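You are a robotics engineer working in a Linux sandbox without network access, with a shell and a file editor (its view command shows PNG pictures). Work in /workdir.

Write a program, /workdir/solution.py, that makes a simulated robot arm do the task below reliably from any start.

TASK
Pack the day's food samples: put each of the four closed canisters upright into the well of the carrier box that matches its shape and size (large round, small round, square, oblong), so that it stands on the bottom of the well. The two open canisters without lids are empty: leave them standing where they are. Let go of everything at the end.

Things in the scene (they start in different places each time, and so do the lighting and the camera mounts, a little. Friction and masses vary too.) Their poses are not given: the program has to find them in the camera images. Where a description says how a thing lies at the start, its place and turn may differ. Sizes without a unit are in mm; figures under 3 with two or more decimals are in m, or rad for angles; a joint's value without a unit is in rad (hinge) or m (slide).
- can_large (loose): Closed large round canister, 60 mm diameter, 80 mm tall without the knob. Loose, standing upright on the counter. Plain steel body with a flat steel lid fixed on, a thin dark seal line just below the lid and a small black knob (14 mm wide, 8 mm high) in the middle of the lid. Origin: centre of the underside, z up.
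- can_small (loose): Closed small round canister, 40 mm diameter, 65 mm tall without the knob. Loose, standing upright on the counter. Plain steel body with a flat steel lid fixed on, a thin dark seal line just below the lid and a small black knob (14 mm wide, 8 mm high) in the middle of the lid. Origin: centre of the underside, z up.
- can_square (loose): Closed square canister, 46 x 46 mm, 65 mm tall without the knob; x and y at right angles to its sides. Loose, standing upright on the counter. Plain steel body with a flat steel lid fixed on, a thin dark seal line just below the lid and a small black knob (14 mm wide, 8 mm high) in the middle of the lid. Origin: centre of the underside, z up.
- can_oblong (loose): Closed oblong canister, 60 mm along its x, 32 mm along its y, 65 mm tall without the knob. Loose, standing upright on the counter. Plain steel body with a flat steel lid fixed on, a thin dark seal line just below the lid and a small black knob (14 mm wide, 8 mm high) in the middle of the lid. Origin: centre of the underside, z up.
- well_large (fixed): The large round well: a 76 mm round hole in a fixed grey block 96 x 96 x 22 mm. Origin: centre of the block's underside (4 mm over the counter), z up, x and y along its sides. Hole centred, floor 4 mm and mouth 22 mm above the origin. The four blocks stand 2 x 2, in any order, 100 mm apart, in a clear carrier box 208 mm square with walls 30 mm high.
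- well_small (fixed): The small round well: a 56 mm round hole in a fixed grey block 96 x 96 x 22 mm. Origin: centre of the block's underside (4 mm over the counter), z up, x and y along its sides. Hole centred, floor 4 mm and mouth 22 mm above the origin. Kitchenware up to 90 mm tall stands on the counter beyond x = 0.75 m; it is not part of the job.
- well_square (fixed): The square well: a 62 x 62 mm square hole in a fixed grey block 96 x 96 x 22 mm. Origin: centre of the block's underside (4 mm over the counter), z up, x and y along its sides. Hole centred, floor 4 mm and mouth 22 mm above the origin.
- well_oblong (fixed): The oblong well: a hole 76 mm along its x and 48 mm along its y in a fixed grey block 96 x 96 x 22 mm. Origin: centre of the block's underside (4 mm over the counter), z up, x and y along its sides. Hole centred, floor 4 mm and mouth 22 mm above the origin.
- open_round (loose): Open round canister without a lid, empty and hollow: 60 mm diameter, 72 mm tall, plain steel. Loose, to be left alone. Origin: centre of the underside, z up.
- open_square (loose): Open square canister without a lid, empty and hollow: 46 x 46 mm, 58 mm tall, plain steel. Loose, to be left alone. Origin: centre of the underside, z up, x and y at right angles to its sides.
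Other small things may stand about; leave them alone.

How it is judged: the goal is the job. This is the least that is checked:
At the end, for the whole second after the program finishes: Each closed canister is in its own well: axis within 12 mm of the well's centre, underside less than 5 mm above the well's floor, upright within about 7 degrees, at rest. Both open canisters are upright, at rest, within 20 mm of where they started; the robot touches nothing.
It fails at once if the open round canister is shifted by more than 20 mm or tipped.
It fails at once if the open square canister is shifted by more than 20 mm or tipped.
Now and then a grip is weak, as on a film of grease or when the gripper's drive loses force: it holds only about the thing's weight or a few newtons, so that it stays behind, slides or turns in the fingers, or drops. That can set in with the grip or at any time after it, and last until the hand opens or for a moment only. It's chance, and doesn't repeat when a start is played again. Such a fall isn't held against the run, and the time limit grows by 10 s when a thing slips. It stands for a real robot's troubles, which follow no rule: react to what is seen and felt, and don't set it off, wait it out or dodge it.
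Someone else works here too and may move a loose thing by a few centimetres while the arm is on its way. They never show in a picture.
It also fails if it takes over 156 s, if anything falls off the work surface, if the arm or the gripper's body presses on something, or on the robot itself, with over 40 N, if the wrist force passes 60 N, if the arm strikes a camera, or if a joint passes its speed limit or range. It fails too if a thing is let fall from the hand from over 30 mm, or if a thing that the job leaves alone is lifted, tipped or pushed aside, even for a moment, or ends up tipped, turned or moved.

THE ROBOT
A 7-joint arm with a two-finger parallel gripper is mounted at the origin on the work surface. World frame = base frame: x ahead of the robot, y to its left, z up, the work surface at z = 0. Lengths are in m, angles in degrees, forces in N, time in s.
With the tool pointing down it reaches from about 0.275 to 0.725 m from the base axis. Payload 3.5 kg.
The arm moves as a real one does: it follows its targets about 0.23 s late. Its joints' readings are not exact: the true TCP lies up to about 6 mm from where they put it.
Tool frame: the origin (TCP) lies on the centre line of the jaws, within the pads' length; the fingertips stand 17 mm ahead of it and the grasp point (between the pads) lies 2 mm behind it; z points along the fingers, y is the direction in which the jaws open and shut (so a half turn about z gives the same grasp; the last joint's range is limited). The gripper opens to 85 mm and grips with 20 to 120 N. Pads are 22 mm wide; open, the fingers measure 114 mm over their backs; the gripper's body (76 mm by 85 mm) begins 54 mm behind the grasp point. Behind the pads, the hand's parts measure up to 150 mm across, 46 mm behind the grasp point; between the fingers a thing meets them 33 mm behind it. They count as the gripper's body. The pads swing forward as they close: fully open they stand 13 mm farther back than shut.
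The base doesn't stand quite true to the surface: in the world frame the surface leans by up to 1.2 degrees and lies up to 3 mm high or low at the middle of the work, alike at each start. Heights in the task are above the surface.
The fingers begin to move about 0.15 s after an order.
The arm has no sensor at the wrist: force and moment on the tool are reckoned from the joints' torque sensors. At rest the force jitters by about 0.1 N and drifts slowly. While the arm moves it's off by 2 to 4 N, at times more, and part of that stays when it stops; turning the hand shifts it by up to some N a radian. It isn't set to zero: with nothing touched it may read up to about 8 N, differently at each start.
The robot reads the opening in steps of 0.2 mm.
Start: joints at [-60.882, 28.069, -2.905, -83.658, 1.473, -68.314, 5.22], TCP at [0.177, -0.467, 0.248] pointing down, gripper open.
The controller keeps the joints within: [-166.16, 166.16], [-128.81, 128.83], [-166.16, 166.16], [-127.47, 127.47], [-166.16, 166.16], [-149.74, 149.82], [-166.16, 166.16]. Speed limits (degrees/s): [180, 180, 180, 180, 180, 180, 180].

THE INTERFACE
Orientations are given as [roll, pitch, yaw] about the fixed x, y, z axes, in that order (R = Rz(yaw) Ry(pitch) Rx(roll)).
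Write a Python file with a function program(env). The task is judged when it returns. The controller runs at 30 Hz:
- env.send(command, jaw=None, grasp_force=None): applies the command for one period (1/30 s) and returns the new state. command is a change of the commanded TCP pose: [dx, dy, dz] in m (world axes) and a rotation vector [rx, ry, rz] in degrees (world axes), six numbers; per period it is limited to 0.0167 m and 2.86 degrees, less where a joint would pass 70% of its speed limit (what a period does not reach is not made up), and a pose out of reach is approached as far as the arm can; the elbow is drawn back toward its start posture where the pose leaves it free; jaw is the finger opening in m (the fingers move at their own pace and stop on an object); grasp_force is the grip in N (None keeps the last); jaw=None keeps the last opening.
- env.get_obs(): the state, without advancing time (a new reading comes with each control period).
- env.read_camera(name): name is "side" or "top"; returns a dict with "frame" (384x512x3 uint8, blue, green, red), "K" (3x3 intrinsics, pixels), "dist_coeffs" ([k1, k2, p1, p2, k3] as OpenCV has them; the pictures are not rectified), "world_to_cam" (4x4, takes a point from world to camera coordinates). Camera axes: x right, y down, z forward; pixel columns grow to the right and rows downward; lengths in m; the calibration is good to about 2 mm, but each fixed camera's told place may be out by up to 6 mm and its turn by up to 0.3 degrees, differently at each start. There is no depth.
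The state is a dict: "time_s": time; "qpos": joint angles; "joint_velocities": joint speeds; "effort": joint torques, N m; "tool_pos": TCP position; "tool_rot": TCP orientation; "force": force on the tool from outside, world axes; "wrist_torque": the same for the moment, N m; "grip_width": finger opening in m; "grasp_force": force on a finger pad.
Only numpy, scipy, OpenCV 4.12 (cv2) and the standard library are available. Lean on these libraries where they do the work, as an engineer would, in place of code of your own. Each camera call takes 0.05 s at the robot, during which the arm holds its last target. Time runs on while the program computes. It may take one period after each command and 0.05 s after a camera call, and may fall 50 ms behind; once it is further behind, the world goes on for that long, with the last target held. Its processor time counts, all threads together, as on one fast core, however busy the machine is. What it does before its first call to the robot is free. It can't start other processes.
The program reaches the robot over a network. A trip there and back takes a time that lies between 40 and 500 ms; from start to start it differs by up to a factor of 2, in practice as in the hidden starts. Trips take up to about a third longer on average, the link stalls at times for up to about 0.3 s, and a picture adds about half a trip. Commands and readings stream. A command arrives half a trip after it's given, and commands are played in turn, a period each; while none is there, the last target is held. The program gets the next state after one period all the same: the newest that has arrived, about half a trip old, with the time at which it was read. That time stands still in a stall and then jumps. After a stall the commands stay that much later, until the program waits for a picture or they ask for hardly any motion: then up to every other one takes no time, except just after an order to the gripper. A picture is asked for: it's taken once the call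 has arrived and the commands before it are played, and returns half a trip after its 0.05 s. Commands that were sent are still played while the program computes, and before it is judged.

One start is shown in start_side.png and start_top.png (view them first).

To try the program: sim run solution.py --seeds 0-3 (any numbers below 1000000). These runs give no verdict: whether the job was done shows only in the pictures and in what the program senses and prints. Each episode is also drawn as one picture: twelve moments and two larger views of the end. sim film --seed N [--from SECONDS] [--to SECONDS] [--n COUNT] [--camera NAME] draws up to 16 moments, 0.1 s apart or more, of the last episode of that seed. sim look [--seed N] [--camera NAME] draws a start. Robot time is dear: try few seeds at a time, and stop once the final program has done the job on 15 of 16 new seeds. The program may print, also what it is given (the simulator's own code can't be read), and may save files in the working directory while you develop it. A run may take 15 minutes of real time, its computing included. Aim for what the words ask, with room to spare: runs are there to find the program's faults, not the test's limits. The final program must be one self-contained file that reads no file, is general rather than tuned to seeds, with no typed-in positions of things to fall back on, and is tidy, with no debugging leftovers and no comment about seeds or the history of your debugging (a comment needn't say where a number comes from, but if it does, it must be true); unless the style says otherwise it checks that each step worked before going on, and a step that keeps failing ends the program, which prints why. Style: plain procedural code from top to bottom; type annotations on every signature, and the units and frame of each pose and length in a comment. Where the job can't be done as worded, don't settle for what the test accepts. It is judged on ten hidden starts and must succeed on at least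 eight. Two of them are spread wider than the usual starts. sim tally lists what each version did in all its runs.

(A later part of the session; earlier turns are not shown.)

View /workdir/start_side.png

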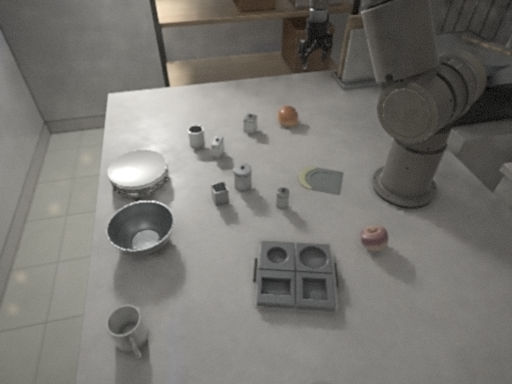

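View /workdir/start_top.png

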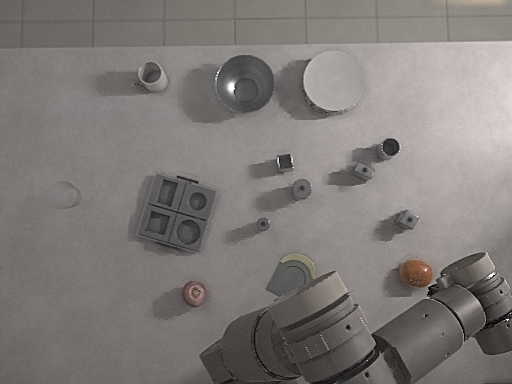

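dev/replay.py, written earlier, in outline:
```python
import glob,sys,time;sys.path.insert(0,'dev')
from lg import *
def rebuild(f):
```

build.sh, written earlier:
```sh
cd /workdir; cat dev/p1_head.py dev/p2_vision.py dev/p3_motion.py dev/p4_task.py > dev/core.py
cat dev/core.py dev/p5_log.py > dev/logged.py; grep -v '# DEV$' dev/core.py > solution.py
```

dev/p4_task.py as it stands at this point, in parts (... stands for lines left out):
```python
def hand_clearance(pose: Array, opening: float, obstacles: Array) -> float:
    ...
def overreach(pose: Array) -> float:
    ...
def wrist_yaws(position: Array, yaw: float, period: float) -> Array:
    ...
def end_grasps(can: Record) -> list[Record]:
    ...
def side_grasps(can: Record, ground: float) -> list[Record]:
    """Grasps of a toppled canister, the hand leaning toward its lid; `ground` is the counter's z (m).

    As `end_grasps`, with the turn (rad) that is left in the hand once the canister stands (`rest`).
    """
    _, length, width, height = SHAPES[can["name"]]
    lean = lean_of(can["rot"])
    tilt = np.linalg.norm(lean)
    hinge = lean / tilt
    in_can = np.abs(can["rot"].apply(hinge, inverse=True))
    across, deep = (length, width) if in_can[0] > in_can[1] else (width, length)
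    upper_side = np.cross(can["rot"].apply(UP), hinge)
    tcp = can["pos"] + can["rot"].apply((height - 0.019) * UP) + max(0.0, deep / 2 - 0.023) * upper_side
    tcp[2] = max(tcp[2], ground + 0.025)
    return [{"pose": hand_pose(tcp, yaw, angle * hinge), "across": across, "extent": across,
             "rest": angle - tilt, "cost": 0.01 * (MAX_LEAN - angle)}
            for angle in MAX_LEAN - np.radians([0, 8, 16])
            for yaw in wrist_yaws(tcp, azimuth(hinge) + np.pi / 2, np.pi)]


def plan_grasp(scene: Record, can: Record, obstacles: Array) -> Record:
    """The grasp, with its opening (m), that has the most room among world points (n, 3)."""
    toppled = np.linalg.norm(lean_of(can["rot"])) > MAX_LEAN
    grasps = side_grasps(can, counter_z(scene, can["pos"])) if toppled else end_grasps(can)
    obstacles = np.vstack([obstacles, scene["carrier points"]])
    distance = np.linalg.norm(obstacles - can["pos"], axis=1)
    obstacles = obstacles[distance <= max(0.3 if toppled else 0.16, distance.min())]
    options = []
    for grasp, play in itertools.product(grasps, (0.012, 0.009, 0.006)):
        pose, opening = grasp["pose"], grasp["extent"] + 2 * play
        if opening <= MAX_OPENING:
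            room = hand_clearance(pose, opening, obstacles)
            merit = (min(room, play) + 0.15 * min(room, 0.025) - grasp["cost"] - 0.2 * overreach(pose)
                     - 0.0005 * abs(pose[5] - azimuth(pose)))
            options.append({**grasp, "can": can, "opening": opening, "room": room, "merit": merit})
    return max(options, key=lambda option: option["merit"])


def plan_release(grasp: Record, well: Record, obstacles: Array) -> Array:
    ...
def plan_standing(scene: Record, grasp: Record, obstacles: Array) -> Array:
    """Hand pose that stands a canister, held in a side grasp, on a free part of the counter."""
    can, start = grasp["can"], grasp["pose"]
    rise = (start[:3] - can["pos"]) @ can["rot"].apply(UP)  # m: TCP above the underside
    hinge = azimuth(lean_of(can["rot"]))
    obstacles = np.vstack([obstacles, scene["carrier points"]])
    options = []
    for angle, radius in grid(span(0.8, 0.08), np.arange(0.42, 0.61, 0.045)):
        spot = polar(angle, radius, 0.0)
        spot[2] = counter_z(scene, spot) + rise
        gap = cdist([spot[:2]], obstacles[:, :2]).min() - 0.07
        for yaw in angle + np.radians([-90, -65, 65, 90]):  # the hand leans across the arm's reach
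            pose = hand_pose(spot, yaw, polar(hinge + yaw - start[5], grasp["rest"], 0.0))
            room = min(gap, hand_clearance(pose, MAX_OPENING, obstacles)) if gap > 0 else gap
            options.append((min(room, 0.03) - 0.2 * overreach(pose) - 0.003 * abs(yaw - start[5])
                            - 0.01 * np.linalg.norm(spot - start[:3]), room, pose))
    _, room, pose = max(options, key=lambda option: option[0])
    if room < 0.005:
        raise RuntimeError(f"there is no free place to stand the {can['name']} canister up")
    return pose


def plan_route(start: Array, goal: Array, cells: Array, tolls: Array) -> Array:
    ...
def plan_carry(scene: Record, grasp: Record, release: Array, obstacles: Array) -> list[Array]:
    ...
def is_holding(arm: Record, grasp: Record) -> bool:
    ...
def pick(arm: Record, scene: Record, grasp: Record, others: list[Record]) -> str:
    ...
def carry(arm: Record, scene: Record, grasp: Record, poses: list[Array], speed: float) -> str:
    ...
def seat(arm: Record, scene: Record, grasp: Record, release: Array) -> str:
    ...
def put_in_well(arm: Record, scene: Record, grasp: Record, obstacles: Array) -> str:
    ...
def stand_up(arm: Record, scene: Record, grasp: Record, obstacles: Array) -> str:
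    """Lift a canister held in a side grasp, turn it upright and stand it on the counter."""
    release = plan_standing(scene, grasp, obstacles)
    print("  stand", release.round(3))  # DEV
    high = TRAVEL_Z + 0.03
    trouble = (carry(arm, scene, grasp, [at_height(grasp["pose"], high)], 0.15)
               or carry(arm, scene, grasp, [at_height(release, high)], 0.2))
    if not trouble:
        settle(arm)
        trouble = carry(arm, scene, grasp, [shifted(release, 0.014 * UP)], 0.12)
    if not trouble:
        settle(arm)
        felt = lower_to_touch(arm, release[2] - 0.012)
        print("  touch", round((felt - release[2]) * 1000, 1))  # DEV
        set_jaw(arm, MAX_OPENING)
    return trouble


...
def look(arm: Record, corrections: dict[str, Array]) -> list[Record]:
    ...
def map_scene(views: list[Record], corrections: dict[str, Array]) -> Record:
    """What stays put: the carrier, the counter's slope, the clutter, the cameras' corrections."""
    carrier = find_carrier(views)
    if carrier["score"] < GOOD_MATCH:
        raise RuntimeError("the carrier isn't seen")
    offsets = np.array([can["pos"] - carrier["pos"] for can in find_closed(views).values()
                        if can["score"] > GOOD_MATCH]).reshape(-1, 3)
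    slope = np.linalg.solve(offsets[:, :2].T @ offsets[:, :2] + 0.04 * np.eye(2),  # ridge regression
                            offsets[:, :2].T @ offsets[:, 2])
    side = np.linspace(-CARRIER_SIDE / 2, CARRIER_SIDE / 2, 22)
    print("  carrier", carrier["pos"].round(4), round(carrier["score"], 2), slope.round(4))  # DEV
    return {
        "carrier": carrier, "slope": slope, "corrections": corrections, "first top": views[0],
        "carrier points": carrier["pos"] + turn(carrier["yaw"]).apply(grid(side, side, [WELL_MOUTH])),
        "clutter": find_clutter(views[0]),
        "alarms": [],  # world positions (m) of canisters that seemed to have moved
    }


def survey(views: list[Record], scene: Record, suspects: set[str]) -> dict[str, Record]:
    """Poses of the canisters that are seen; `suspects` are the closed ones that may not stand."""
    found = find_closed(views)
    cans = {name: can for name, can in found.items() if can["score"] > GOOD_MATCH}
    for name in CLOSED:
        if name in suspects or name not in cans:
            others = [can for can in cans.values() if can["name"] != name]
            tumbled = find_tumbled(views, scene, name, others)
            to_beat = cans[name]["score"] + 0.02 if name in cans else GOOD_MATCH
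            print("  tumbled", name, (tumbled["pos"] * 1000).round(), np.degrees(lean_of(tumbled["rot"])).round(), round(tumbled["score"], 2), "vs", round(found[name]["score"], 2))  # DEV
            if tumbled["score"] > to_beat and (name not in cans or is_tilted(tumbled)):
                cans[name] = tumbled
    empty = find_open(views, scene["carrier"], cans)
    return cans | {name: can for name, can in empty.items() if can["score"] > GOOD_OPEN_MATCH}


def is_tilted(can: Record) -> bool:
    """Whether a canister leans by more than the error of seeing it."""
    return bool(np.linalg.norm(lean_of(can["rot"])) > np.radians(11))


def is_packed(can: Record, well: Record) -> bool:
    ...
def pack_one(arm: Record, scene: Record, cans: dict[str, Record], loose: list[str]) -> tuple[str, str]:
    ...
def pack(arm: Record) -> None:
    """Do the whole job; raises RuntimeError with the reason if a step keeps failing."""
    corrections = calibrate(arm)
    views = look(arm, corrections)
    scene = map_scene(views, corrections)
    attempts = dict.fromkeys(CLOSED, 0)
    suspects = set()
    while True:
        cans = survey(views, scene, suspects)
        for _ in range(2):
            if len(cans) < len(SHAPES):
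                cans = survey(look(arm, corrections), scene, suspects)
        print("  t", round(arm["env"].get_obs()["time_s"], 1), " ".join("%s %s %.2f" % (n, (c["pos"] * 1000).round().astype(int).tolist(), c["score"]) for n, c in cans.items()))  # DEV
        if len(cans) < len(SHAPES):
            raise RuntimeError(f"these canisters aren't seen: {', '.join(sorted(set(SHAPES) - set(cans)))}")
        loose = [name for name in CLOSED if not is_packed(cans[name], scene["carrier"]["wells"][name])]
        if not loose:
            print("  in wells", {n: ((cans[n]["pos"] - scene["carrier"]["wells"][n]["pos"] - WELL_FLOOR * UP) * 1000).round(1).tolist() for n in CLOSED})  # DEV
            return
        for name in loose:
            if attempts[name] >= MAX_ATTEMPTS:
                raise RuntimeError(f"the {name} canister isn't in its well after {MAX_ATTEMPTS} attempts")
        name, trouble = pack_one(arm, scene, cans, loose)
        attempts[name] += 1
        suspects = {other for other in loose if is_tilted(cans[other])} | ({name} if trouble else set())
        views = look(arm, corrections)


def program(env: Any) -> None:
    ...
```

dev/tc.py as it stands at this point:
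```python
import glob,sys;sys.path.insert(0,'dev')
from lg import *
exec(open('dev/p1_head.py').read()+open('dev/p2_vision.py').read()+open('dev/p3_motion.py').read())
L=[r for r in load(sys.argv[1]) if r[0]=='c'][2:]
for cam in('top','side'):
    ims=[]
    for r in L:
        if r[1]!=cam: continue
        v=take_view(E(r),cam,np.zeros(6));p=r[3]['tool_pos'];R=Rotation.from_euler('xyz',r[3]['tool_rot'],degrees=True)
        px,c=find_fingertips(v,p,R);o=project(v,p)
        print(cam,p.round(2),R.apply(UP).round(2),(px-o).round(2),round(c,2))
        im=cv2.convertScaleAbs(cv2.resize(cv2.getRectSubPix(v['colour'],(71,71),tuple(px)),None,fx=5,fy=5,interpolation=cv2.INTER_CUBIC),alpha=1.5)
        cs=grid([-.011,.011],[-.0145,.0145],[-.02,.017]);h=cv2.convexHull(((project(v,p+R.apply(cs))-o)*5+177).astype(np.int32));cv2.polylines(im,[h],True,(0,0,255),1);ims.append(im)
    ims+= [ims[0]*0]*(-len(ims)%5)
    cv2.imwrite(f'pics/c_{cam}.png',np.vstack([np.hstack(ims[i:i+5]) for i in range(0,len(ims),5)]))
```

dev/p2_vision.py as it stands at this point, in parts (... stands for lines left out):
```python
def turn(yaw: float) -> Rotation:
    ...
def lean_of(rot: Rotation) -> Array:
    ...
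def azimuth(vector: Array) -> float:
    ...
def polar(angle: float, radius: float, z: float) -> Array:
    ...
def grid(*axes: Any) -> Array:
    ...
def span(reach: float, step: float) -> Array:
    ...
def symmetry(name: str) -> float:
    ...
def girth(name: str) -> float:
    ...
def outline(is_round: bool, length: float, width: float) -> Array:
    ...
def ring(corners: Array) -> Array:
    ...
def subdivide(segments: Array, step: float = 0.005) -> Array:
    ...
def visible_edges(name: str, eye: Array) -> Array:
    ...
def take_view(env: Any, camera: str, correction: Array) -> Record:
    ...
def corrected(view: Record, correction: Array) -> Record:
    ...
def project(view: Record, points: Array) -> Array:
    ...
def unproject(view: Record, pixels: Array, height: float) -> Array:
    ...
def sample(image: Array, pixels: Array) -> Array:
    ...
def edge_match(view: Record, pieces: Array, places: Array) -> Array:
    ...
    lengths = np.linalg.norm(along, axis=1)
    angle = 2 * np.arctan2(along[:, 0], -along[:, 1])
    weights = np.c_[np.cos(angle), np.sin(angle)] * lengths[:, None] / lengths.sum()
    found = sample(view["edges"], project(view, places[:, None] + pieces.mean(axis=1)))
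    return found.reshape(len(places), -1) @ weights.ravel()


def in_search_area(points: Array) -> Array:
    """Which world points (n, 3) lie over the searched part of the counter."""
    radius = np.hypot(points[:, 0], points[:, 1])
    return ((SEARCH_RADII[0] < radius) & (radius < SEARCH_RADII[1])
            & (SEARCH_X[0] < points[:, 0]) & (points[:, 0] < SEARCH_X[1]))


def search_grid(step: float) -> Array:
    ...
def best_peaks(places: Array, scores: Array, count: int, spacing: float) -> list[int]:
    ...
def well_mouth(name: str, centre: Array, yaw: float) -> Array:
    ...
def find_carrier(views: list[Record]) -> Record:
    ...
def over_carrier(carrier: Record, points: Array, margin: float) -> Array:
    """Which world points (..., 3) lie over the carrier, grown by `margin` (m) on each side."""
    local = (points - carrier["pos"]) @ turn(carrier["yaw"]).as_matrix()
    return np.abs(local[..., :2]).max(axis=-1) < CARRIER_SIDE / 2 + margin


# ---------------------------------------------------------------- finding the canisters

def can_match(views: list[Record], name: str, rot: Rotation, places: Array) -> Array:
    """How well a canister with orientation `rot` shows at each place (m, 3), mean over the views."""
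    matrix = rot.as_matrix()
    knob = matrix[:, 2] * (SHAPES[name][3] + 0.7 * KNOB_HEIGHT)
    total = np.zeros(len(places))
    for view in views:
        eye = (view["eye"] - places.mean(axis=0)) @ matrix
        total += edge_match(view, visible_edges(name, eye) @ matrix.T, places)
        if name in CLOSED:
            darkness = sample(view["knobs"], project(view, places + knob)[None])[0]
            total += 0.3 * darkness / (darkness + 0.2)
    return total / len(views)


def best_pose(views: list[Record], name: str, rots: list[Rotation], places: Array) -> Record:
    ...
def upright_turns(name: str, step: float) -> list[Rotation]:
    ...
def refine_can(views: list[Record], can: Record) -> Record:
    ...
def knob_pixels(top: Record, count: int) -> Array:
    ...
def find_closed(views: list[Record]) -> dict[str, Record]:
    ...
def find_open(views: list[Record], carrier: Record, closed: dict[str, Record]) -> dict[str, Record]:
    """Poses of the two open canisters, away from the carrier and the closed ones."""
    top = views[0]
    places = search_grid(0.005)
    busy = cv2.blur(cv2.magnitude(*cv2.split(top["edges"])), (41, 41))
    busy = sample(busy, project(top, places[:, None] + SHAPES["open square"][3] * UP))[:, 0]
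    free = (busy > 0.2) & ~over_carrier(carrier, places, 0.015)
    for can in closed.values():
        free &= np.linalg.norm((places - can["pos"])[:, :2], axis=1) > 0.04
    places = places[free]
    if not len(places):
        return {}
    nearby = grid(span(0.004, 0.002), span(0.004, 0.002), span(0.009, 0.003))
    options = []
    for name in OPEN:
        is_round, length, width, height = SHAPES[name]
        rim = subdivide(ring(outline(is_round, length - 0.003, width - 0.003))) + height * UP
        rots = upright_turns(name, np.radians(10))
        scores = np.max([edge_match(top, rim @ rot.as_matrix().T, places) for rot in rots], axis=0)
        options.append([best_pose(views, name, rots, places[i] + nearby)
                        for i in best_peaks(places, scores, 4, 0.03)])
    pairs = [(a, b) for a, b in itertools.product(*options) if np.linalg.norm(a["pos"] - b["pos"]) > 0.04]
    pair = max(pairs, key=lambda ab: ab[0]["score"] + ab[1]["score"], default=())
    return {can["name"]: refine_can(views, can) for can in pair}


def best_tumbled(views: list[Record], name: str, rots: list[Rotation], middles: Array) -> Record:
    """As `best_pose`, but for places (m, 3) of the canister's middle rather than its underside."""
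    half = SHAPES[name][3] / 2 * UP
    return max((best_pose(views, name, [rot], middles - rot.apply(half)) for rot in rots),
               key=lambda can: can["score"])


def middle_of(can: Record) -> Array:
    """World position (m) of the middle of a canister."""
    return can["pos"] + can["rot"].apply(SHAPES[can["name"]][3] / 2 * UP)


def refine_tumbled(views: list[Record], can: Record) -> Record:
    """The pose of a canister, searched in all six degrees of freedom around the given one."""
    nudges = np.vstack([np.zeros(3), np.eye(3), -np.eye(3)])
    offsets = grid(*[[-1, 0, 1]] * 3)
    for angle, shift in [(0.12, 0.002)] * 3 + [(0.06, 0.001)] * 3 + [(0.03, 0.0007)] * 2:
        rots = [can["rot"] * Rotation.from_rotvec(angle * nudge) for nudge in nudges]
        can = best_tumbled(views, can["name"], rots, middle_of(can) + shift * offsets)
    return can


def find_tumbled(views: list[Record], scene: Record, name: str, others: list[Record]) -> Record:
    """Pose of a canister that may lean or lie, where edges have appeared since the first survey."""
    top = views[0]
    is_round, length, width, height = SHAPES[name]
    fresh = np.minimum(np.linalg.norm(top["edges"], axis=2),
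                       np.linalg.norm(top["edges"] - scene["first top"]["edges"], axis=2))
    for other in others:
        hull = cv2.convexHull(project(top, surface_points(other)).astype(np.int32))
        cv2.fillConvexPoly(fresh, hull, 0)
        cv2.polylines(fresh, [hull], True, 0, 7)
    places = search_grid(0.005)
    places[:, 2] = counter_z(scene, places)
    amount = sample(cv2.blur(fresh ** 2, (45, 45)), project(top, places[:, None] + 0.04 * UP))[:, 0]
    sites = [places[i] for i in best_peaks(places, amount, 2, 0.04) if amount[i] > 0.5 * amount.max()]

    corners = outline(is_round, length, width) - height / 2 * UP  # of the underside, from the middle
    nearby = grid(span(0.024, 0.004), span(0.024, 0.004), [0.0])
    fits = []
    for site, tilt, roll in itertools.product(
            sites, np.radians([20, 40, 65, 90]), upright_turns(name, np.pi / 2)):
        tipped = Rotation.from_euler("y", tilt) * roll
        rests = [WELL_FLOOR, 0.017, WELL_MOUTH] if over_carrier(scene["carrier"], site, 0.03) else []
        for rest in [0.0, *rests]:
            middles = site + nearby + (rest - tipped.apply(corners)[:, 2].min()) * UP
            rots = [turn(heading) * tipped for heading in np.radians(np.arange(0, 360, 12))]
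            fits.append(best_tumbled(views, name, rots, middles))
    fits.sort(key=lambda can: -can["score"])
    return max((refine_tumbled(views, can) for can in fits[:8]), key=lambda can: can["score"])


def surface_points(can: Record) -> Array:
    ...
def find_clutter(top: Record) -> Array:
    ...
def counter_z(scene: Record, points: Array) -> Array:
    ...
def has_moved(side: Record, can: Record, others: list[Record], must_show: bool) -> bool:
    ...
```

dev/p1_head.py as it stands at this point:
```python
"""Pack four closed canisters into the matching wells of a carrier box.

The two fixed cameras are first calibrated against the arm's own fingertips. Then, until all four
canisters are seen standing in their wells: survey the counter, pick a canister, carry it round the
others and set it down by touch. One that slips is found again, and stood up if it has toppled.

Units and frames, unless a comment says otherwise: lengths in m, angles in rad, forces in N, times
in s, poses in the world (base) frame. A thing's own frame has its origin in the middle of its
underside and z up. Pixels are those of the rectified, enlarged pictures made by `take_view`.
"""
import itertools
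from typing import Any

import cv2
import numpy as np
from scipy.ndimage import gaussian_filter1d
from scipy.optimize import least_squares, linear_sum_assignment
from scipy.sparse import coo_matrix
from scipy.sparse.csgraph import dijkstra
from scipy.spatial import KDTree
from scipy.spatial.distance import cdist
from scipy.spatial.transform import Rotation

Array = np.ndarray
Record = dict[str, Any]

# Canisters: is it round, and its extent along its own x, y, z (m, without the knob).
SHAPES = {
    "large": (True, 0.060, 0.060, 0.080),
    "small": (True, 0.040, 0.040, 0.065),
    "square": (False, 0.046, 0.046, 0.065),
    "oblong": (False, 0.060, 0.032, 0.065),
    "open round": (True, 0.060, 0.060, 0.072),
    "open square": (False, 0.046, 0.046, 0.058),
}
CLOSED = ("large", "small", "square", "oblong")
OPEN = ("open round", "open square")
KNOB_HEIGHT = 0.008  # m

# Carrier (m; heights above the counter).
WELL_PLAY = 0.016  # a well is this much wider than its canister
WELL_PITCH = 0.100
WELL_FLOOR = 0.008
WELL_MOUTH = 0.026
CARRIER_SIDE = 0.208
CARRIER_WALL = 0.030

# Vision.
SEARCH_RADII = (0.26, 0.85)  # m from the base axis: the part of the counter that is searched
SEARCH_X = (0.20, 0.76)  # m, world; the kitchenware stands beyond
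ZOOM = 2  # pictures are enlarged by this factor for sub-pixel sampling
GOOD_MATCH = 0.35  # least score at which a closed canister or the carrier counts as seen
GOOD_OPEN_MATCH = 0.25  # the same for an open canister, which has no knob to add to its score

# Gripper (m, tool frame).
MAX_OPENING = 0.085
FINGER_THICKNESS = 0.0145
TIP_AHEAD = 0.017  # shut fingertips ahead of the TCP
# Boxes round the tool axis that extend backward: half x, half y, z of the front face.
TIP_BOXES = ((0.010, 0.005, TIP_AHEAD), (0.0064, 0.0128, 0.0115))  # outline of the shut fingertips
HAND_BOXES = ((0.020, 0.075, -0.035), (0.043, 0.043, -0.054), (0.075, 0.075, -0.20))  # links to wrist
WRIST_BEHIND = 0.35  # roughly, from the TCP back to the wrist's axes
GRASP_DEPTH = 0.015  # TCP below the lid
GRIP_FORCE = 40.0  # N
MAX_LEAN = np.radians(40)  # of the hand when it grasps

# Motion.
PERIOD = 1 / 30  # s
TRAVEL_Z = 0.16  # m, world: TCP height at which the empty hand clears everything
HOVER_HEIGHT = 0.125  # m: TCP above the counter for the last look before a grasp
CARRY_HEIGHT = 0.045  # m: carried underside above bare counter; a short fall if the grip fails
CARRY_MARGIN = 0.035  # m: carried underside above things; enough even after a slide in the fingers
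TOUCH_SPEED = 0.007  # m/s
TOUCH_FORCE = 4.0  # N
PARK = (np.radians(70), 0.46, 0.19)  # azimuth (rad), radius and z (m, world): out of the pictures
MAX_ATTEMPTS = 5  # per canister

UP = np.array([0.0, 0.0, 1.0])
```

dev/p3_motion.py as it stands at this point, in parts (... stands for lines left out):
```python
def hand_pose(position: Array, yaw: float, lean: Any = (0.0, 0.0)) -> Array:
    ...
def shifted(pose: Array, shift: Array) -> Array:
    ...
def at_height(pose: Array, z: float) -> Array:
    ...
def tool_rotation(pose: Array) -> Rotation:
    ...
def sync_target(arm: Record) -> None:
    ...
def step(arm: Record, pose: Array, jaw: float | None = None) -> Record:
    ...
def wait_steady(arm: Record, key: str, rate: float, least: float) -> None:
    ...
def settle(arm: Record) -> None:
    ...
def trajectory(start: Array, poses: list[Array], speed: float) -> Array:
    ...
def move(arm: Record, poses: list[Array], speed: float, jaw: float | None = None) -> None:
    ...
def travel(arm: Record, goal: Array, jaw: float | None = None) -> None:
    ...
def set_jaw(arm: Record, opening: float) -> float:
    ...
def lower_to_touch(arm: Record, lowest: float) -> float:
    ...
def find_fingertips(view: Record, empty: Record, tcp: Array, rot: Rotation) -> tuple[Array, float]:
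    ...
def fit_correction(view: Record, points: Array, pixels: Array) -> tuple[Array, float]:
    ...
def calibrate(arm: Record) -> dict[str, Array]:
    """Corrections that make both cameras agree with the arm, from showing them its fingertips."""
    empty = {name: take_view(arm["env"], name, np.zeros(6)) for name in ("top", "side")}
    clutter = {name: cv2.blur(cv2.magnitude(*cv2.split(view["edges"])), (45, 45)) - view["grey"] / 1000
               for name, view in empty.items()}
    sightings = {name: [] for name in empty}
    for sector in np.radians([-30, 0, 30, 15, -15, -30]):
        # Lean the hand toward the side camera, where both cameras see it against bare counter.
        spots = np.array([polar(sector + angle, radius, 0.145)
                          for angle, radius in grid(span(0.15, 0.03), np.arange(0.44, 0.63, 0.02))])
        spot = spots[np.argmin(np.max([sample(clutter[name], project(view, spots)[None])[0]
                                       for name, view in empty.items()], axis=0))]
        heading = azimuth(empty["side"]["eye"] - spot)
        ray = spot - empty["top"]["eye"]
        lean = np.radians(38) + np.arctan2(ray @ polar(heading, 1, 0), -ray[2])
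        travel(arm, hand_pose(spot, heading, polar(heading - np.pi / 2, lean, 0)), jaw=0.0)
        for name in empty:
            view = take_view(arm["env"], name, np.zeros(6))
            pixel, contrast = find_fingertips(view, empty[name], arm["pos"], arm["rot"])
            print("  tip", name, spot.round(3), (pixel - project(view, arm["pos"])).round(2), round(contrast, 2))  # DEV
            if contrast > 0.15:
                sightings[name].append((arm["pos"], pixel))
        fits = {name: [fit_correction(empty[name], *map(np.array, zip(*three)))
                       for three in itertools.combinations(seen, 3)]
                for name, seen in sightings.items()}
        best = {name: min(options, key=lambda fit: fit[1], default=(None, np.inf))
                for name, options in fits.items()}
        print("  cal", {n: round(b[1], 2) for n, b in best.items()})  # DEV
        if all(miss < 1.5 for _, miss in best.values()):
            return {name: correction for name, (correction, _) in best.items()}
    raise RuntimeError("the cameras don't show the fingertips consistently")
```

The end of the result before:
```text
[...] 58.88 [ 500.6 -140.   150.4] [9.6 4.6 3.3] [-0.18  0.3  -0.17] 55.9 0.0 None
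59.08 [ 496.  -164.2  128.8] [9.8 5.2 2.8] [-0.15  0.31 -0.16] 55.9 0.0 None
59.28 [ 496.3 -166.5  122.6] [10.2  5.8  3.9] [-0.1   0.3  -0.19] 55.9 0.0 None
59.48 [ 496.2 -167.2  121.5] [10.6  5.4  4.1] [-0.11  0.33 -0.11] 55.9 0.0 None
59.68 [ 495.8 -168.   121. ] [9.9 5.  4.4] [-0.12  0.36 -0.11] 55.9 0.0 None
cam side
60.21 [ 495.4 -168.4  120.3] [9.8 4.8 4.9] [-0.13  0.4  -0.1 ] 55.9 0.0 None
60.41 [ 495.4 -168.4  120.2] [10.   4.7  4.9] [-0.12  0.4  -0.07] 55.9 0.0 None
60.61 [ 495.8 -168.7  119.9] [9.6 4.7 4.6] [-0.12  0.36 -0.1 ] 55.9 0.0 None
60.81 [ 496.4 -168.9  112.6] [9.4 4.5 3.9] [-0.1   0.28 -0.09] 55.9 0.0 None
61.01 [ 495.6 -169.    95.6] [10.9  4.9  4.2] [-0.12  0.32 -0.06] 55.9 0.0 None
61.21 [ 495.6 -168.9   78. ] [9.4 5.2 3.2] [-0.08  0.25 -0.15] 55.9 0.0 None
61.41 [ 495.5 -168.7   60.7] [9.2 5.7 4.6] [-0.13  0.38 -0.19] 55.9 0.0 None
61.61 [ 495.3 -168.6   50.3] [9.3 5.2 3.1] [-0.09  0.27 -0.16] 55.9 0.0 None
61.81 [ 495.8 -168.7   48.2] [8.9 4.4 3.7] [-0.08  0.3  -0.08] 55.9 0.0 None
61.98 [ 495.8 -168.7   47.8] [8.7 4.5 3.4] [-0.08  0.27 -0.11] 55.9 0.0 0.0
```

```bash
cd /workdir; cat > dev/t4.py <<'E'
import sys;sys.path.insert(0,'dev')
from replay import *
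ims=[]
for f,k in(('data/r_27998_8843.pkl',-1),('data/r_91924_8843.pkl',-1),('data/r_91924_8843.pkl',2)):
    cor,V=rebuild(f);scene=map_scene(V[0],cor);n='oblong' if k<0 else 'large';cans=survey(V[k],scene,{n})
    for v in V[k]:
        o=project(v,middle_of(cans[n]));cr=lambda im:cv2.resize(cv2.getRectSubPix(im,(130,130),tuple(o)),None,fx=3.3,fy=3.3,interpolation=cv2.INTER_CUBIC)
        ims+=[cr(overlay(v,{})),cr(overlay(v,cans))]
    if '27998' in f:
        for g in side_grasps(cans[n],counter_z(scene,cans[n]['pos'])):
            print(g['pose'].round(3),[(round(hand_clearance(g['pose'],op,scene['carrier points']),4),round(hand_clearance(g['pose'],op,surface_points(cans['square'])),4)) for op in(.084,.072)])
cv2.imwrite('pics/h.png',np.vstack([np.hstack(ims[i:i+4]) for i in range(0,len(ims),4)]))
E
OMP_NUM_THREADS=1 python3 dev/t4.py
```

View /workdir/pics/h.png

```text
  carrier [0.4565 0.332  0.003 ] 0.66 [-0.0027  0.0132]
  tumbled oblong [402. 345.  23.] [-62. -18.   0.] 0.64 vs 0.31
[ 0.391  0.384  0.043 -0.67  -0.198  1.858] [(-0.0031, 0.0089), (-0.0031, 0.0089)]
[ 0.391  0.384  0.043 -0.536 -0.158  1.858] [(-0.0025, 0.0068), (-0.0025, 0.0068)]
[ 0.391  0.384  0.043 -0.402 -0.119  1.858] [(-0.0021, 0.0051), (-0.0021, 0.0051)]
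  carrier [ 0.572   0.1605 -0.001 ] 0.67 [-0.0046  0.0093]
  tumbled oblong [530. 222.  10.] [-8.  2.  0.] 0.74 vs 0.69
  carrier [ 0.572   0.1605 -0.001 ] 0.67 [-0.0046  0.0093]
  tumbled large [516. 157.  34.] [ 71. -10.   0.] 0.59 vs 0.25
```

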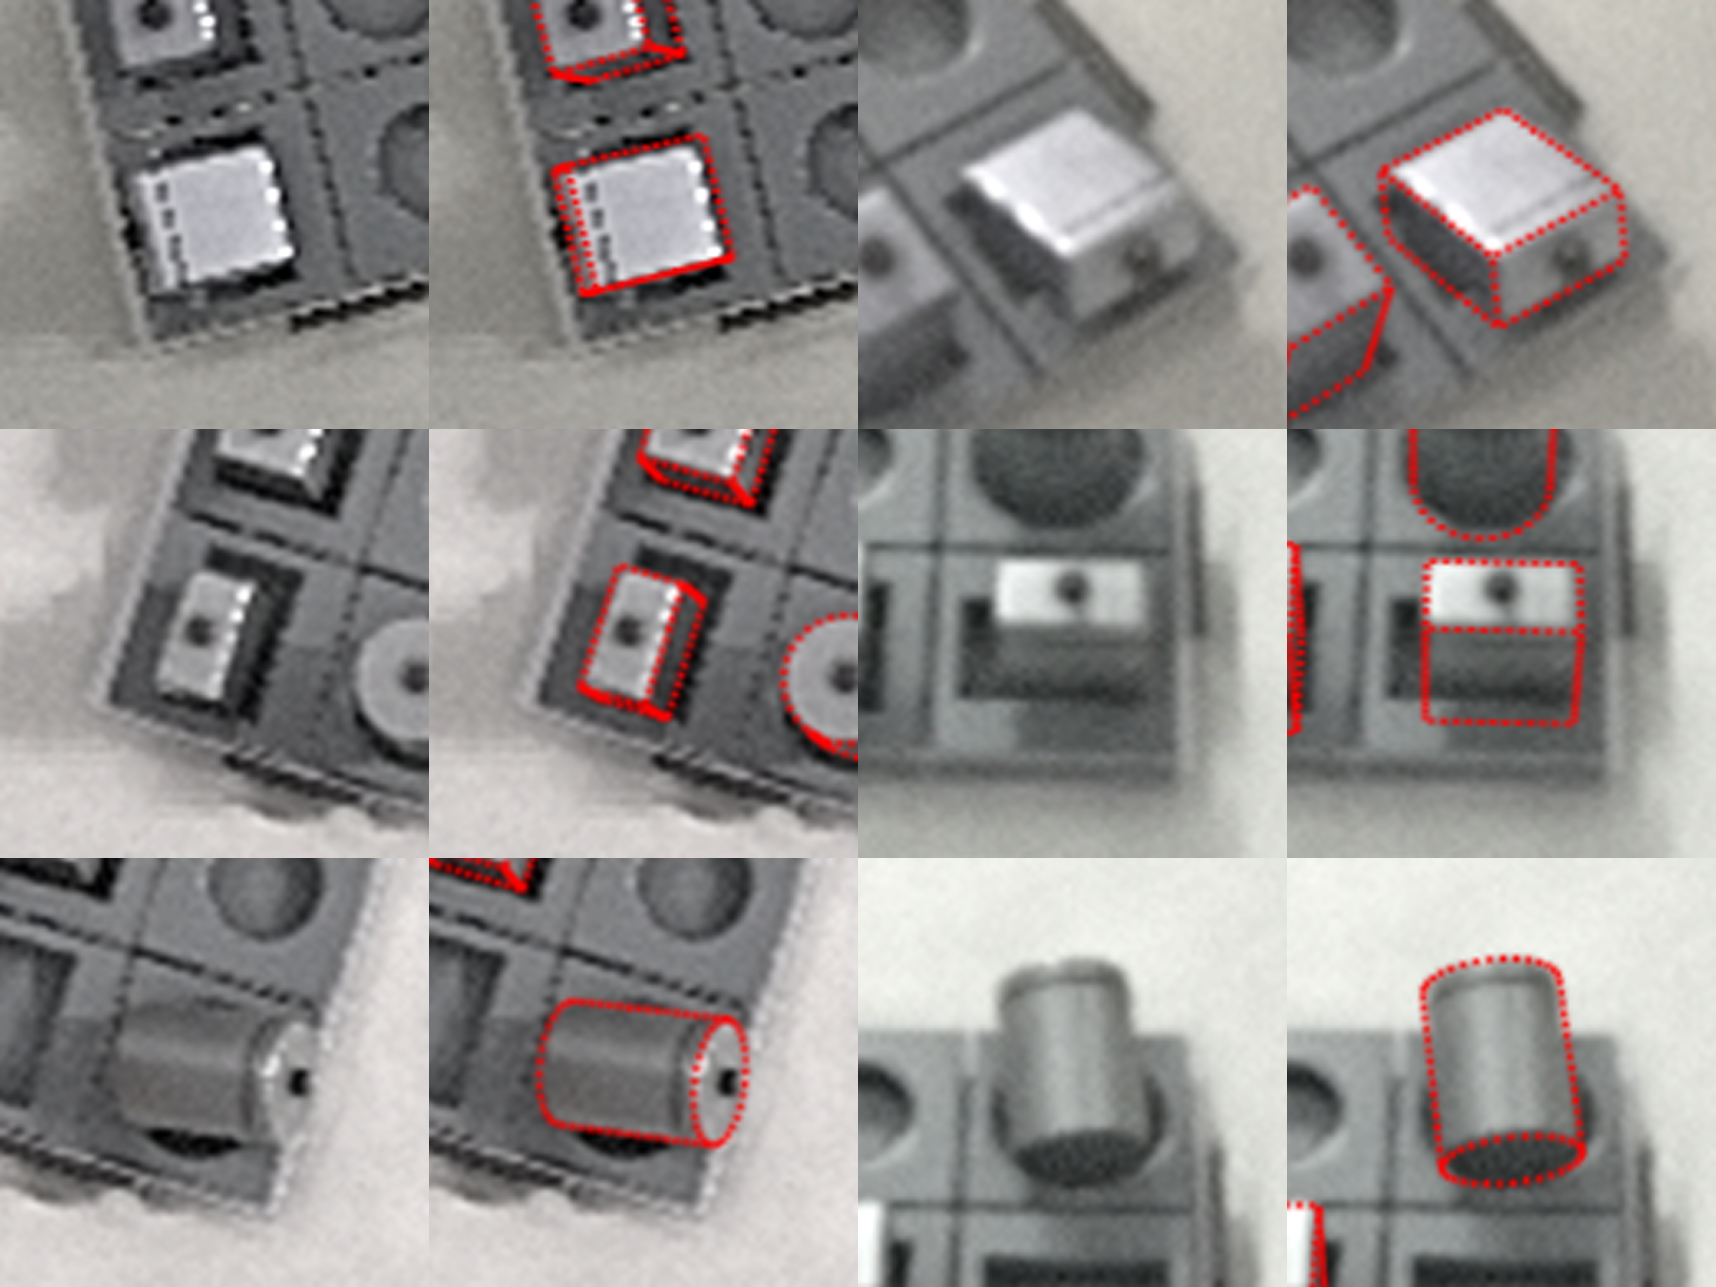

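```bash
cd /workdir; python3 - <<'E'
def rep(s,a,b):
    assert s.count(a)==1,(s.count(a),a);return s.replace(a,b)
s=open('dev/p4_task.py').read()
s=rep(s,'''    return [{"pose": hand_pose(tcp, yaw, angle * hinge), "across": across, "extent": across,
             "rest": angle - tilt, "cost": 0.01 * (MAX_LEAN - angle)}
            for angle in MAX_LEAN - np.radians([0, 8, 16])
''','''    return [{"pose": hand_pose(tcp + lift * upper_side, yaw, angle * hinge), "across": across,
             "extent": across, "rest": angle - tilt, "cost": 0.01 * (MAX_LEAN - angle) + 0.5 * lift}
            for angle, lift in grid(MAX_LEAN - np.radians([0, 8, 16]), [0.0, 0.004, 0.008])
''')
s=rep(s,'''            merit = (min(room, play) + 0.15 * min(room, 0.025) - grasp["cost"] - 0.2 * overreach(pose)
                     - 0.0005 * abs(pose[5] - azimuth(pose)))
''','''            hiding = abs(np.sin(pose[5] - azimuth(scene["side eye"] - pose[:3])))  # a finger in front
            merit = (min(room, play) + 0.15 * min(room, 0.025) - grasp["cost"] - 0.2 * overreach(pose)
                     - 0.001 * hiding - 0.0003 * abs(pose[5] - azimuth(pose)))
''')
s=rep(s,'''"corrections": corrections, "first top": views[0],
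''','''"corrections": corrections,
        "first top": views[0], "side eye": views[1]["eye"],
''')
s=rep(s,'''        gap = cdist([spot[:2]], obstacles[:, :2]).min() - 0.07
''','''        gap = cdist([spot[:2]], obstacles[:, :2]).min() - 0.07
        if busyness(scene["first top"], spot[None] - rise * UP)[0] > BARE:  # something flat lies there
            continue
''')
s=rep(s,'''    _, room, pose = max(options, key=lambda option: option[0])
''','''    _, room, pose = max(options, key=lambda option: option[0], default=(0.0, 0.0, start))
''')
s=rep(s,'shifted(release, 0.014 * UP)','shifted(release, 0.018 * UP)')
s=rep(s,'np.radians(11)','np.radians(13)')
a=s.index('def survey');b=s.index('def is_tilted')
s=s[:a]+'''def survey(views: list[Record], scene: Record, before: dict[str, Record], dropped: str) -> dict[str, Record]:
    """Poses of the canisters that are seen, given the last survey and the name of one just dropped."""
    cans = {name: can for name, can in find_closed(views).items() if can["score"] > GOOD_MATCH}
    for name in CLOSED:
        standing = cans[name]["score"] if name in cans else 0.0
        if name in before and (name == dropped or is_tilted(before[name])
                               or standing < 0.75 * before[name]["score"]):
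            others = [cans[n] for n in cans if n != name] + [before[n] for n in OPEN]
            for tumbled in find_tumbled(views, scene, name, others):
                print("  tumbled", name, (tumbled["pos"] * 1000).round(), np.degrees(lean_of(tumbled["rot"])).round(), round(tumbled["score"], 2), "vs", round(standing, 2))  # DEV
                if tumbled["score"] > max(standing + 0.02, GOOD_MATCH) and (is_tilted(tumbled) or not standing):
                    cans[name] = tumbled
    empty = find_open(views, scene["carrier"], cans)
    return cans | {name: can for name, can in empty.items() if can["score"] > GOOD_OPEN_MATCH}


'''+s[b:]
s=rep(s,'''    suspects = set()
    while True:
        cans = survey(views, scene, suspects)
        for _ in range(2):
            if len(cans) < len(SHAPES):
                cans = survey(look(arm, corrections), scene, suspects)
''','''    before, dropped = {}, ""
    while True:
        cans = survey(views, scene, before, dropped)
        for _ in range(2):
            if len(cans) < len(SHAPES):
                cans = survey(look(arm, corrections), scene, before, dropped)
''')
s=rep(s,'''        suspects = {other for other in loose if is_tilted(cans[other])} | ({name} if trouble else set())
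''','''        before, dropped = cans, name if trouble else ""
''')
open('dev/p4_task.py','w').write(s)
s=open('dev/p2_vision.py').read()
s=rep(s,'''def find_tumbled(views: list[Record], scene: Record, name: str, others: list[Record]) -> Record:
    """Pose of a canister that may lean or lie, where edges have appeared since the first survey."""''','''def find_tumbled(views: list[Record], scene: Record, name: str, others: list[Record]) -> list[Record]:
    """Best pose, if any, of a canister that may lean or lie, where the first survey had no edges."""''')
s=rep(s,'''    sites = [places[i] for i in best_peaks(places, amount, 2, 0.04) if amount[i] > 0.5 * amount.max()]
''','''    sites = [places[i] for i in best_peaks(places, amount, 2, 0.04)
             if amount[i] > max(0.5 * amount.max(), 0.02)]
    print("  fresh", amount.max().round(3), len(sites))  # DEV
''')
s=rep(s,'''    return max((refine_tumbled(views, can) for can in fits[:8]), key=lambda can: can["score"])''','''    return sorted((refine_tumbled(views, can) for can in fits[:8]), key=lambda can: -can["score"])[:1]''')
s=rep(s,'''    busy = cv2.blur(cv2.magnitude(*cv2.split(top["edges"])), (41, 41))
    busy = sample(busy, project(top, places[:, None] + SHAPES["open square"][3] * UP))[:, 0]
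    free = (busy > 0.2) & ~over''','''    free = (busyness(top, places + SHAPES["open square"][3] * UP) > BARE) & ~over''')
s=rep(s,'''def in_search_area''','''def busyness(view: Record, points: Array) -> Array:
    """Mean edge strength (0 to 1) in a canister-sized patch of the picture round world points (n, 3)."""
    strength = cv2.blur(cv2.magnitude(*cv2.split(view["edges"])), (41, 41))
    return sample(strength, project(view, points)[None])[0]


def in_search_area''')
s=rep(s,'''np.linalg.norm((places - can["pos"])[:, :2], axis=1) > 0.04''','''np.linalg.norm((places - middle_of(can))[:, :2], axis=1) > 0.04''')
a=s.index('def middle_of');b=s.index('def refine_tumbled');blk=s[a:b];s=s[:a]+s[b:];s=rep(s,'def can_match',blk+'def can_match')
open('dev/p2_vision.py','w').write(s)
s=open('dev/p1_head.py').read()
s=rep(s,'GOOD_MATCH =','BARE = 0.19  # bare counter is less busy than this, a canister more\nGOOD_MATCH =')
open('dev/p1_head.py','w').write(s)
s=open('dev/p3_motion.py').read()
s=rep(s,'''    clutter = {name: cv2.blur(cv2.magnitude(*cv2.split(view["edges"])), (45, 45)) - view["grey"] / 1000
               for name, view in empty.items()}
''','')
s=rep(s,'''        spot = spots[np.argmin(np.max([sample(clutter[name], project(view, spots)[None])[0]
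                                       for name, view in empty.items()], axis=0))]
''','''        spot = spots[np.argmin(np.max([busyness(view, spots) for view in empty.values()], axis=0))]
''')
open('dev/p3_motion.py','w').write(s)
E
sh dev/build.sh; cat > dev/t5.py <<'E'
import sys;sys.path.insert(0,'dev')
from replay import *
for f in sys.argv[1:]:
    cor,V=rebuild(f);scene=map_scene(V[0],cor);before={}
    for v in V:
        cans=survey(v,scene,before,'');before=cans if len(cans)==6 else before
        print(len(cans),'busy',[round(float(busyness(v[0],cans[n]['pos'][None]+.058*UP)[0]),2) for n in OPEN if n in cans],'bare',np.percentile(busyness(v[0],search_grid(.01)),[25,50,70]).round(2))
        for n,c in cans.items():
            if is_tilted(c):
                ob=np.vstack([scene['clutter']]+[surface_points(k) for m,k in cans.items() if m!=n]);g=plan_grasp(scene,c,ob);print('   ->',n,g['room'],g['pose'].round(3),plan_standing(scene,g,ob).round(2))
E
for f in data/r_*; do OMP_NUM_THREADS=1 python3 dev/t5.py $f > /tmp/$(basename $f).txt 2>&1 & done; wait; cat /tmp/r_*.txt
```

```text
  carrier [0.4565 0.332  0.003 ] 0.66 [-0.0027  0.0132]
6 busy [0.48, 0.46] bare [0.11 0.12 0.19]
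6 busy [0.49, 0.46] bare [0.11 0.12 0.19]
6 busy [0.49, 0.45] bare [0.11 0.12 0.18]
  fresh 0.218 2
  tumbled oblong [402. 345.  23.] [-62. -18.   0.] 0.64 vs 0.0
6 busy [0.48, 0.46] bare [0.11 0.12 0.17]
   -> oblong 0.001088792508230419 [ 0.392  0.381  0.051 -0.67  -0.198  1.858] [0.45 0.11 0.05 0.41 0.1  1.81]
  carrier [0.468 0.322 0.001] 0.69 [-0.0091  0.018 ]
6 busy [0.51, 0.47] bare [0.11 0.13 0.19]
  fresh 0.318 2
  tumbled large [405.  71.  31.] [63. 64. -0.] 0.55 vs 0.0
6 busy [0.52, 0.48] bare [0.11 0.13 0.2 ]
   -> large 0.06810851808013313 [ 0.448  0.028  0.039  0.49   0.497 -0.778] [ 0.46  0.04  0.06 -0.75 -0.43 -1.05]
  fresh 0.198 2
  tumbled large [483.  48.  -2.] [14. -9.  0.] 0.58 vs 0.74
6 busy [0.51, 0.48] bare [0.11 0.12 0.19]
  fresh 0.256 2
  tumbled small [ 309. -287.   19.] [-74.  63.   0.] 0.74 vs 0.42
6 busy [0.51, 0.47] bare [0.1  0.13 0.19]
   -> small 0.058912520310026265 [ 0.339 -0.252  0.016 -0.533  0.451  0.868] [ 0.36 -0.22  0.04  0.54 -0.83  0.57]
  fresh 0.207 2
  tumbled small [ 363. -212.   -5.] [ 3. -1.  0.] 0.67 vs 0.67
6 busy [0.52, 0.47] bare [0.11 0.13 0.19]
  fresh 0.186 2
  tumbled square [621.   3.  16.] [-90.  -1.   0.] 0.64 vs 0.0
6 busy [0.51, 0.48] bare [0.11 0.13 0.19]
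   -> square 0.050829881473132 [ 0.621  0.049  0.019 -0.698 -0.01   1.585] [0.59 0.1  0.04 0.86 0.14 1.73]
  fresh 0.213 2
  tumbled square [601. -24.  -6.] [-18.   0.   0.] 0.54 vs 0.66
6 busy [0.51, 0.48] bare [0.1  0.13 0.19]
  carrier [ 0.567  0.14  -0.003] 0.65 [-0.0011  0.0106]
6 busy [0.47, 0.41] bare [0.11 0.12 0.22]
  fresh 0.194 2
  tumbled large [ 286. -252.   28.] [24. 88. -0.] 0.57 vs 0.0
6 busy [0.47, 0.41] bare [0.11 0.12 0.22]
   -> large 0.025943909643043578 [ 0.345 -0.269  0.033  0.148  0.539 -0.268] [ 0.32 -0.28  0.05  0.42 -0.95  0.41]
  fresh 0.164 2
  tumbled large [ 319. -283.   -8.] [-8.  5.  0.] 0.64 vs 0.66
6 busy [0.46, 0.41] bare [0.11 0.12 0.22]
  fresh 0.214 2
  tumbled small [606. -68.  15.] [ 87. -15.   0.] 0.44 vs 0.0
6 busy [0.45, 0.41] bare [0.11 0.12 0.22]
   -> small 0.027212639530709057 [ 0.599 -0.114  0.02   0.688 -0.117 -1.739] [ 0.37  0.28  0.04 -0.68 -0.51 -0.93]
  fresh 0.182 2
  tumbled small [ 595. -101.   -6.] [-3.  0.  0.] 0.67 vs 0.66
6 busy [0.47, 0.42] bare [0.11 0.12 0.22]
  fresh 0.178 2
  tumbled square [ 460. -271.   22.] [ 67. -52.   0.] 0.52 vs 0.0
6 busy [0.46, 0.42] bare [0.11 0.12 0.21]
   -> square 0.0015485142878652741 [ 0.432 -0.307  0.026  0.441 -0.343  0.91 ] [ 0.36  0.22  0.04 -0.92 -0.11  1.69]
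  carrier [ 0.572   0.1605 -0.001 ] 0.67 [-0.0046  0.0093]
6 busy [0.51, 0.46] bare [0.1  0.12 0.2 ]
6 busy [0.5, 0.46] bare [0.1  0.11 0.19]
  fresh 0.219 2
  tumbled large [516. 157.  34.] [ 71. -10.   0.] 0.59 vs 0.0
6 busy [0.5, 0.47] bare [0.1  0.11 0.18]
   -> large 0.013681185818223238 [ 0.509  0.101  0.059  0.692 -0.095  1.434] [ 0.51 -0.04  0.06 -0.55  0.04  1.49]
  fresh 0.219 2
  tumbled large [512. -29.  -4.] [13. -1.  0.] 0.63 vs 0.71
6 busy [0.51, 0.46] bare [0.1  0.11 0.2 ]
6 busy [0.5, 0.47] bare [0.1  0.11 0.18]
6 busy [0.51, 0.46] bare [0.1  0.11 0.17]
```

```bash
cd /workdir; sed -i 's/BARE = 0.19/BARE = 0.22/' dev/p1_head.py; sed -i 's/amount.max(), 0.02)/amount.max(), 0.06)/' dev/p2_vision.py; sh dev/build.sh; mkdir -p data/old; mv data/r_* data/old; sim run dev/logged.py --seeds 9-16 > /tmp/out.txt; grep -v 'route\|cal {.*inf\|tip \|  t [0-9]\|moved?\|drawn\|printed' /tmp/out.txt
```

```text
seed 9: ran (102.83 s, 2.94 s of it while the program computed)
  peaks (forces smoothed over 0.04 s; joint_speed as a share of its limit): {'wrist_N': 15.46, 'joint_speed': 0.7}; upsets: ['can_large was moved 22 mm at 3.1 s']
    data/r_16416_9639
      cal {'top': 0.48, 'side': 0.88}
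      carrier [ 0.6145  0.156  -0.004 ] 0.65 [-0.0005  0.0121]
      plan small 0.064 0.027 [  0.   0. -10.]
      grip 0.039 42.0
      touch 7.5 -0.0003
    small canister: set down in its well
      plan oblong 0.056 0.03 [  0.   0. -18.]
      grip 0.0327 38.8
      touch -2.0 0.0
    oblong canister: set down in its well
      plan large 0.084 0.077 [   0.    0. -100.]
      grip 0.0591 45.1
      touch -1.8 0.0
    large canister: set down in its well
      plan square 0.07 0.06 [  0.   0. -92.]
      grip 0.0456 43.5
      touch -3.6 0.0
    square canister: set down in its well
      in wells {'large': [1.9, 0.7, -0.0], 'small': [-2.9, 0.3, 1.5], 'square': [2.9, -0.1, -1.5], 'oblong': [1.4, -0.5, 0.0]}
    All four canisters are seen standing in their wells.
seed 10: ran (113.37 s, 3.4 s of it while the program computed)
  peaks (forces smoothed over 0.04 s; joint_speed as a share of its limit): {'wrist_N': 30.42, 'joint_speed': 0.69}
    data/r_41562_9638
      cal {'top': 0.54, 'side': 0.77}
      carrier [0.506  0.1675 0.    ] 0.6 [-0.0045  0.0158]
      plan oblong 0.056 0.046 [ 0.  0. 75.]
      grip 0.032 39.7
      touch -2.7 0.0
    oblong canister: set down in its well
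      plan small 0.064 0.034 [   0.    0. -100.]
      grip 0.039 40.7
      touch -0.5 0.0
    small canister: set down in its well
      plan large 0.084 0.061 [   0.    0. -100.]
      grip 0.0588 45.2
      touch -3.8 0.0
    large canister: set down in its well
      plan square 0.07 0.132 [   0.    0. -130.]
      grip 0.0456 42.3
      touch -4.1 0.0
    square canister: set down in its well
      in wells {'large': [1.7, -2.6, -2.5], 'small': [1.0, -1.3, 0.0], 'square': [2.9, 1.3, -1.5], 'oblong': [-0.8, -0.5, -1.5]}
    All four canisters are seen standing in their wells.
seed 11: ran (120.64 s, 4.28 s of it while the program computed)
  peaks (forces smoothed over 0.04 s; joint_speed as a share of its limit): {'wrist_N': 13.25, 'joint_speed': 0.7}
    data/r_33919_9638
      cal {'top': 0.97, 'side': 0.73}
      carrier [ 0.621   0.1635 -0.002 ] 0.6 [-0.0083  0.0096]
      plan large 0.084 0.027 [  0.   0. -90.]
      grip 0.0589 44.1
    large canister: it slipped in the fingers
      fresh 0.116 2
      tumbled large [ 485. -112.    1.] [ 8. -1.  0.] 0.61 vs 0.66
      plan large 0.084 0.027 [  0.   0. -90.]
      grip 0.0584 45.9
      touch 2.0 0.0
    large canister: set down in its well
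      plan square 0.07 0.068 [  0.   0. -95.]
      grip 0.0461 42.0
      touch -1.1 0.0
    square canister: set down in its well
      plan small 0.064 0.036 [   0.    0. -100.]
      grip 0.0388 41.5
      touch 4.3 0.0
    small canister: set down in its well
      plan oblong 0.056 0.194 [  0.   0. -68.]
      grip 0.0315 41.3
      touch 3.2 -0.0002
    oblong canister: set down in its well
      in wells {'large': [1.9, -3.6, -0.5], 'small': [3.1, -6.0, -0.5], 'square': [1.7, -2.1, -2.0], 'oblong': [1.4, -0.1, -0.5]}
    All four canisters are seen standing in their wells.
seed 12: ran (129.97 s, 4.7 s of it while the program computed)
  peaks (forces smoothed over 0.04 s; joint_speed as a share of its limit): {'wrist_N': 23.09, 'joint_speed': 0.7}
    data/r_76399_9638
      cal {'top': 0.45, 'side': 1.11}
      carrier [0.479 0.298 0.001] 0.68 [-0.0149  0.0158]
      plan oblong 0.056 0.037 [ 0.  0. 10.]
      grip 0.0315 41.0
      touch -5.5 0.0
    oblong canister: set down in its well
      plan small 0.064 0.072 [   0.    0. -100.]
    small canister: the large canister seems to have been moved
      fresh 0.139 2
      tumbled small [511. 283.  20.] [23. 82. -0.] 0.33 vs 0.54
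      plan small 0.064 0.073 [   0.    0. -100.]
      grip 0.039 41.1
      touch -1.1 0.0
    small canister: set down in its well
      plan large 0.084 0.025 [  0.   0. -80.]
      grip 0.0588 46.7
      touch -3.5 0.0
    large canister: set down in its well
      plan square 0.077 0.004 [  0.   0. -28.]
      grip 0.0486 38.8
      touch -2.6 0.0
    square canister: set down in its well
      in wells {'large': [2.2, -2.7, -2.5], 'small': [3.2, -3.5, 0.5], 'square': [0.6, -0.9, -1.0], 'oblong': [-1.9, 0.2, -3.5]}
    All four canisters are seen standing in their wells.
seed 13: ran (111.69 s, 2.83 s of it while the program computed)
  peaks (forces smoothed over 0.04 s; joint_speed as a share of its limit): {'wrist_N': 20.87, 'joint_speed': 0.7}; upsets: ['can_large was moved 32 mm at 2.2 s']
    data/r_05473_9891
      cal {'top': 0.7, 'side': 0.92}
      carrier [ 0.5705  0.2505 -0.003 ] 0.64 [-0.0012  0.0108]
      plan small 0.064 0.048 [ 0.  0. 70.]
      grip 0.0393 40.9
      touch -1.3 0.0
    small canister: set down in its well
      plan oblong 0.056 0.043 [ 0.  0. 35.]
      grip 0.0315 40.3
      touch 3.7 -0.0002
    oblong canister: set down in its well
      plan square 0.07 0.139 [ 0.  0. 45.]
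      grip 0.0458 41.9
      touch 2.9 -0.0003
    square canister: set down in its well
      plan large 0.084 0.121 [   0.    0. -110.]
      grip 0.0589 45.4
      touch 1.1 0.0
    large canister: set down in its well
      in wells {'large': [2.9, -1.9, 0.5], 'small': [2.7, -2.9, -1.0], 'square': [3.8, 0.8, -2.5], 'oblong': [1.5, 0.3, 0.5]}
    All four canisters are seen standing in their wells.
seed 14: ran (115.14 s, 4.83 s of it while the program computed)
  peaks (forces smoothed over 0.04 s; joint_speed as a share of its limit): {'wrist_N': 19.7, 'joint_speed': 0.69}
    data/r_36215_9898
      cal {'top': 1.14, 'side': 0.79}
      carrier [ 0.5365  0.256  -0.004 ] 0.7 [0.0002 0.0066]
      plan large 0.084 0.059 [ 0.  0. 70.]
      grip 0.0589 44.9
      touch 3.6 0.0
    large canister: set down in its well
      plan square 0.07 0.117 [ 0.  0. 72.]
      grip 0.0455 42.7
      touch 2.8 0.0
    square canister: set down in its well
      plan small 0.064 0.029 [   0.    0. -100.]
    small canister: the oblong canister seems to have been moved
      fresh 0.129 2
      tumbled small [483. 250.  45.] [60. 24. -0.] 0.4 vs 0.69
      plan small 0.064 0.029 [   0.    0. -100.]
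      grip 0.0392 41.0
      touch 1.4 0.0
    small canister: set down in its well
      plan oblong 0.056 0.049 [  0.   0. -22.]
      grip 0.0315 40.4
      touch 2.4 0.0
    oblong canister: set down in its well
      in wells {'large': [-0.2, -4.9, -1.5], 'small': [2.5, -2.0, 0.0], 'square': [-0.5, -1.1, 0.0], 'oblong': [-0.5, -1.6, 0.0]}
    All four canisters are seen standing in their wells.
seed 15: ran (117.67 s, 3.43 s of it while the program computed)
  peaks (forces smoothed over 0.04 s; joint_speed as a share of its limit): {'wrist_N': 20.24, 'joint_speed': 0.7}
    data/r_27501_9934
      cal {'top': 0.73, 'side': 0.89}
      carrier [0.5435 0.311  0.001 ] 0.65 [-0.0006  0.0172]
      plan square 0.07 0.074 [ 0.  0. 35.]
      grip 0.0456 41.6
      touch -4.3 0.0
    square canister: set down in its well
      plan small 0.064 0.063 [ 0.  0. 70.]
      grip 0.039 40.7
      touch -3.8 0.0
    small canister: set down in its well
      plan large 0.084 0.043 [   0.    0. -100.]
      grip 0.0588 46.7
      touch -5.7 0.0
    large canister: set down in its well
      plan oblong 0.056 0.023 [   0.    0. -102.]
      grip 0.0324 39.2
      touch -4.3 0.0
    oblong canister: set down in its well
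      in wells {'large': [2.9, -1.2, -1.0], 'small': [2.9, 1.2, -2.5], 'square': [2.2, -2.3, -5.0], 'oblong': [3.4, -1.9, -2.5]}
    All four canisters are seen standing in their wells.
seed 16: ran (120.81 s, 6.42 s of it while the program computed)
  peaks (forces smoothed over 0.04 s; joint_speed as a share of its limit): {'wrist_N': 17.58, 'joint_speed': 0.7}; upsets: ['can_large was moved 20 mm at 2.8 s']
    data/r_50763_9961
      cal {'top': 0.57, 'side': 0.94}
      carrier [ 0.6025  0.2245 -0.002 ] 0.7 [-0.0007  0.0139]
      plan square 0.07 0.026 [ 0.  0. 60.]
      grip 0.0461 41.4
      touch 10.3 -0.001
    square canister: it touched down early
      fresh 0.166 2
      tumbled square [557. 263.   7.] [-12.   4.   0.] 0.67 vs 0.76
      plan small 0.064 0.025 [   0.    0. -100.]
    small canister: the large canister seems to have been moved
      fresh 0.14 2
      tumbled small [ 524. -142.   -6.] [ 24. -46.   0.] 0.29 vs 0.61
      plan small 0.064 0.025 [   0.    0. -100.]
      grip 0.039 40.6
      touch -2.2 0.0
    small canister: set down in its well
      plan large 0.084 0.12 [   0.    0. -100.]
      grip 0.0591 44.8
      touch -2.5 0.0
    large canister: set down in its well
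      plan oblong 0.056 0.115 [  0.   0. -38.]
      grip 0.0315 41.0
      touch -5.8 0.0
    oblong canister: set down in its well
      in wells {'large': [1.8, -0.4, -2.0], 'small': [2.4, -1.3, 2.0], 'square': [1.5, -4.4, -2.0], 'oblong': [-2.5, -0.4, -2.0]}
    All four canisters are seen standing in their wells.
8 run
```

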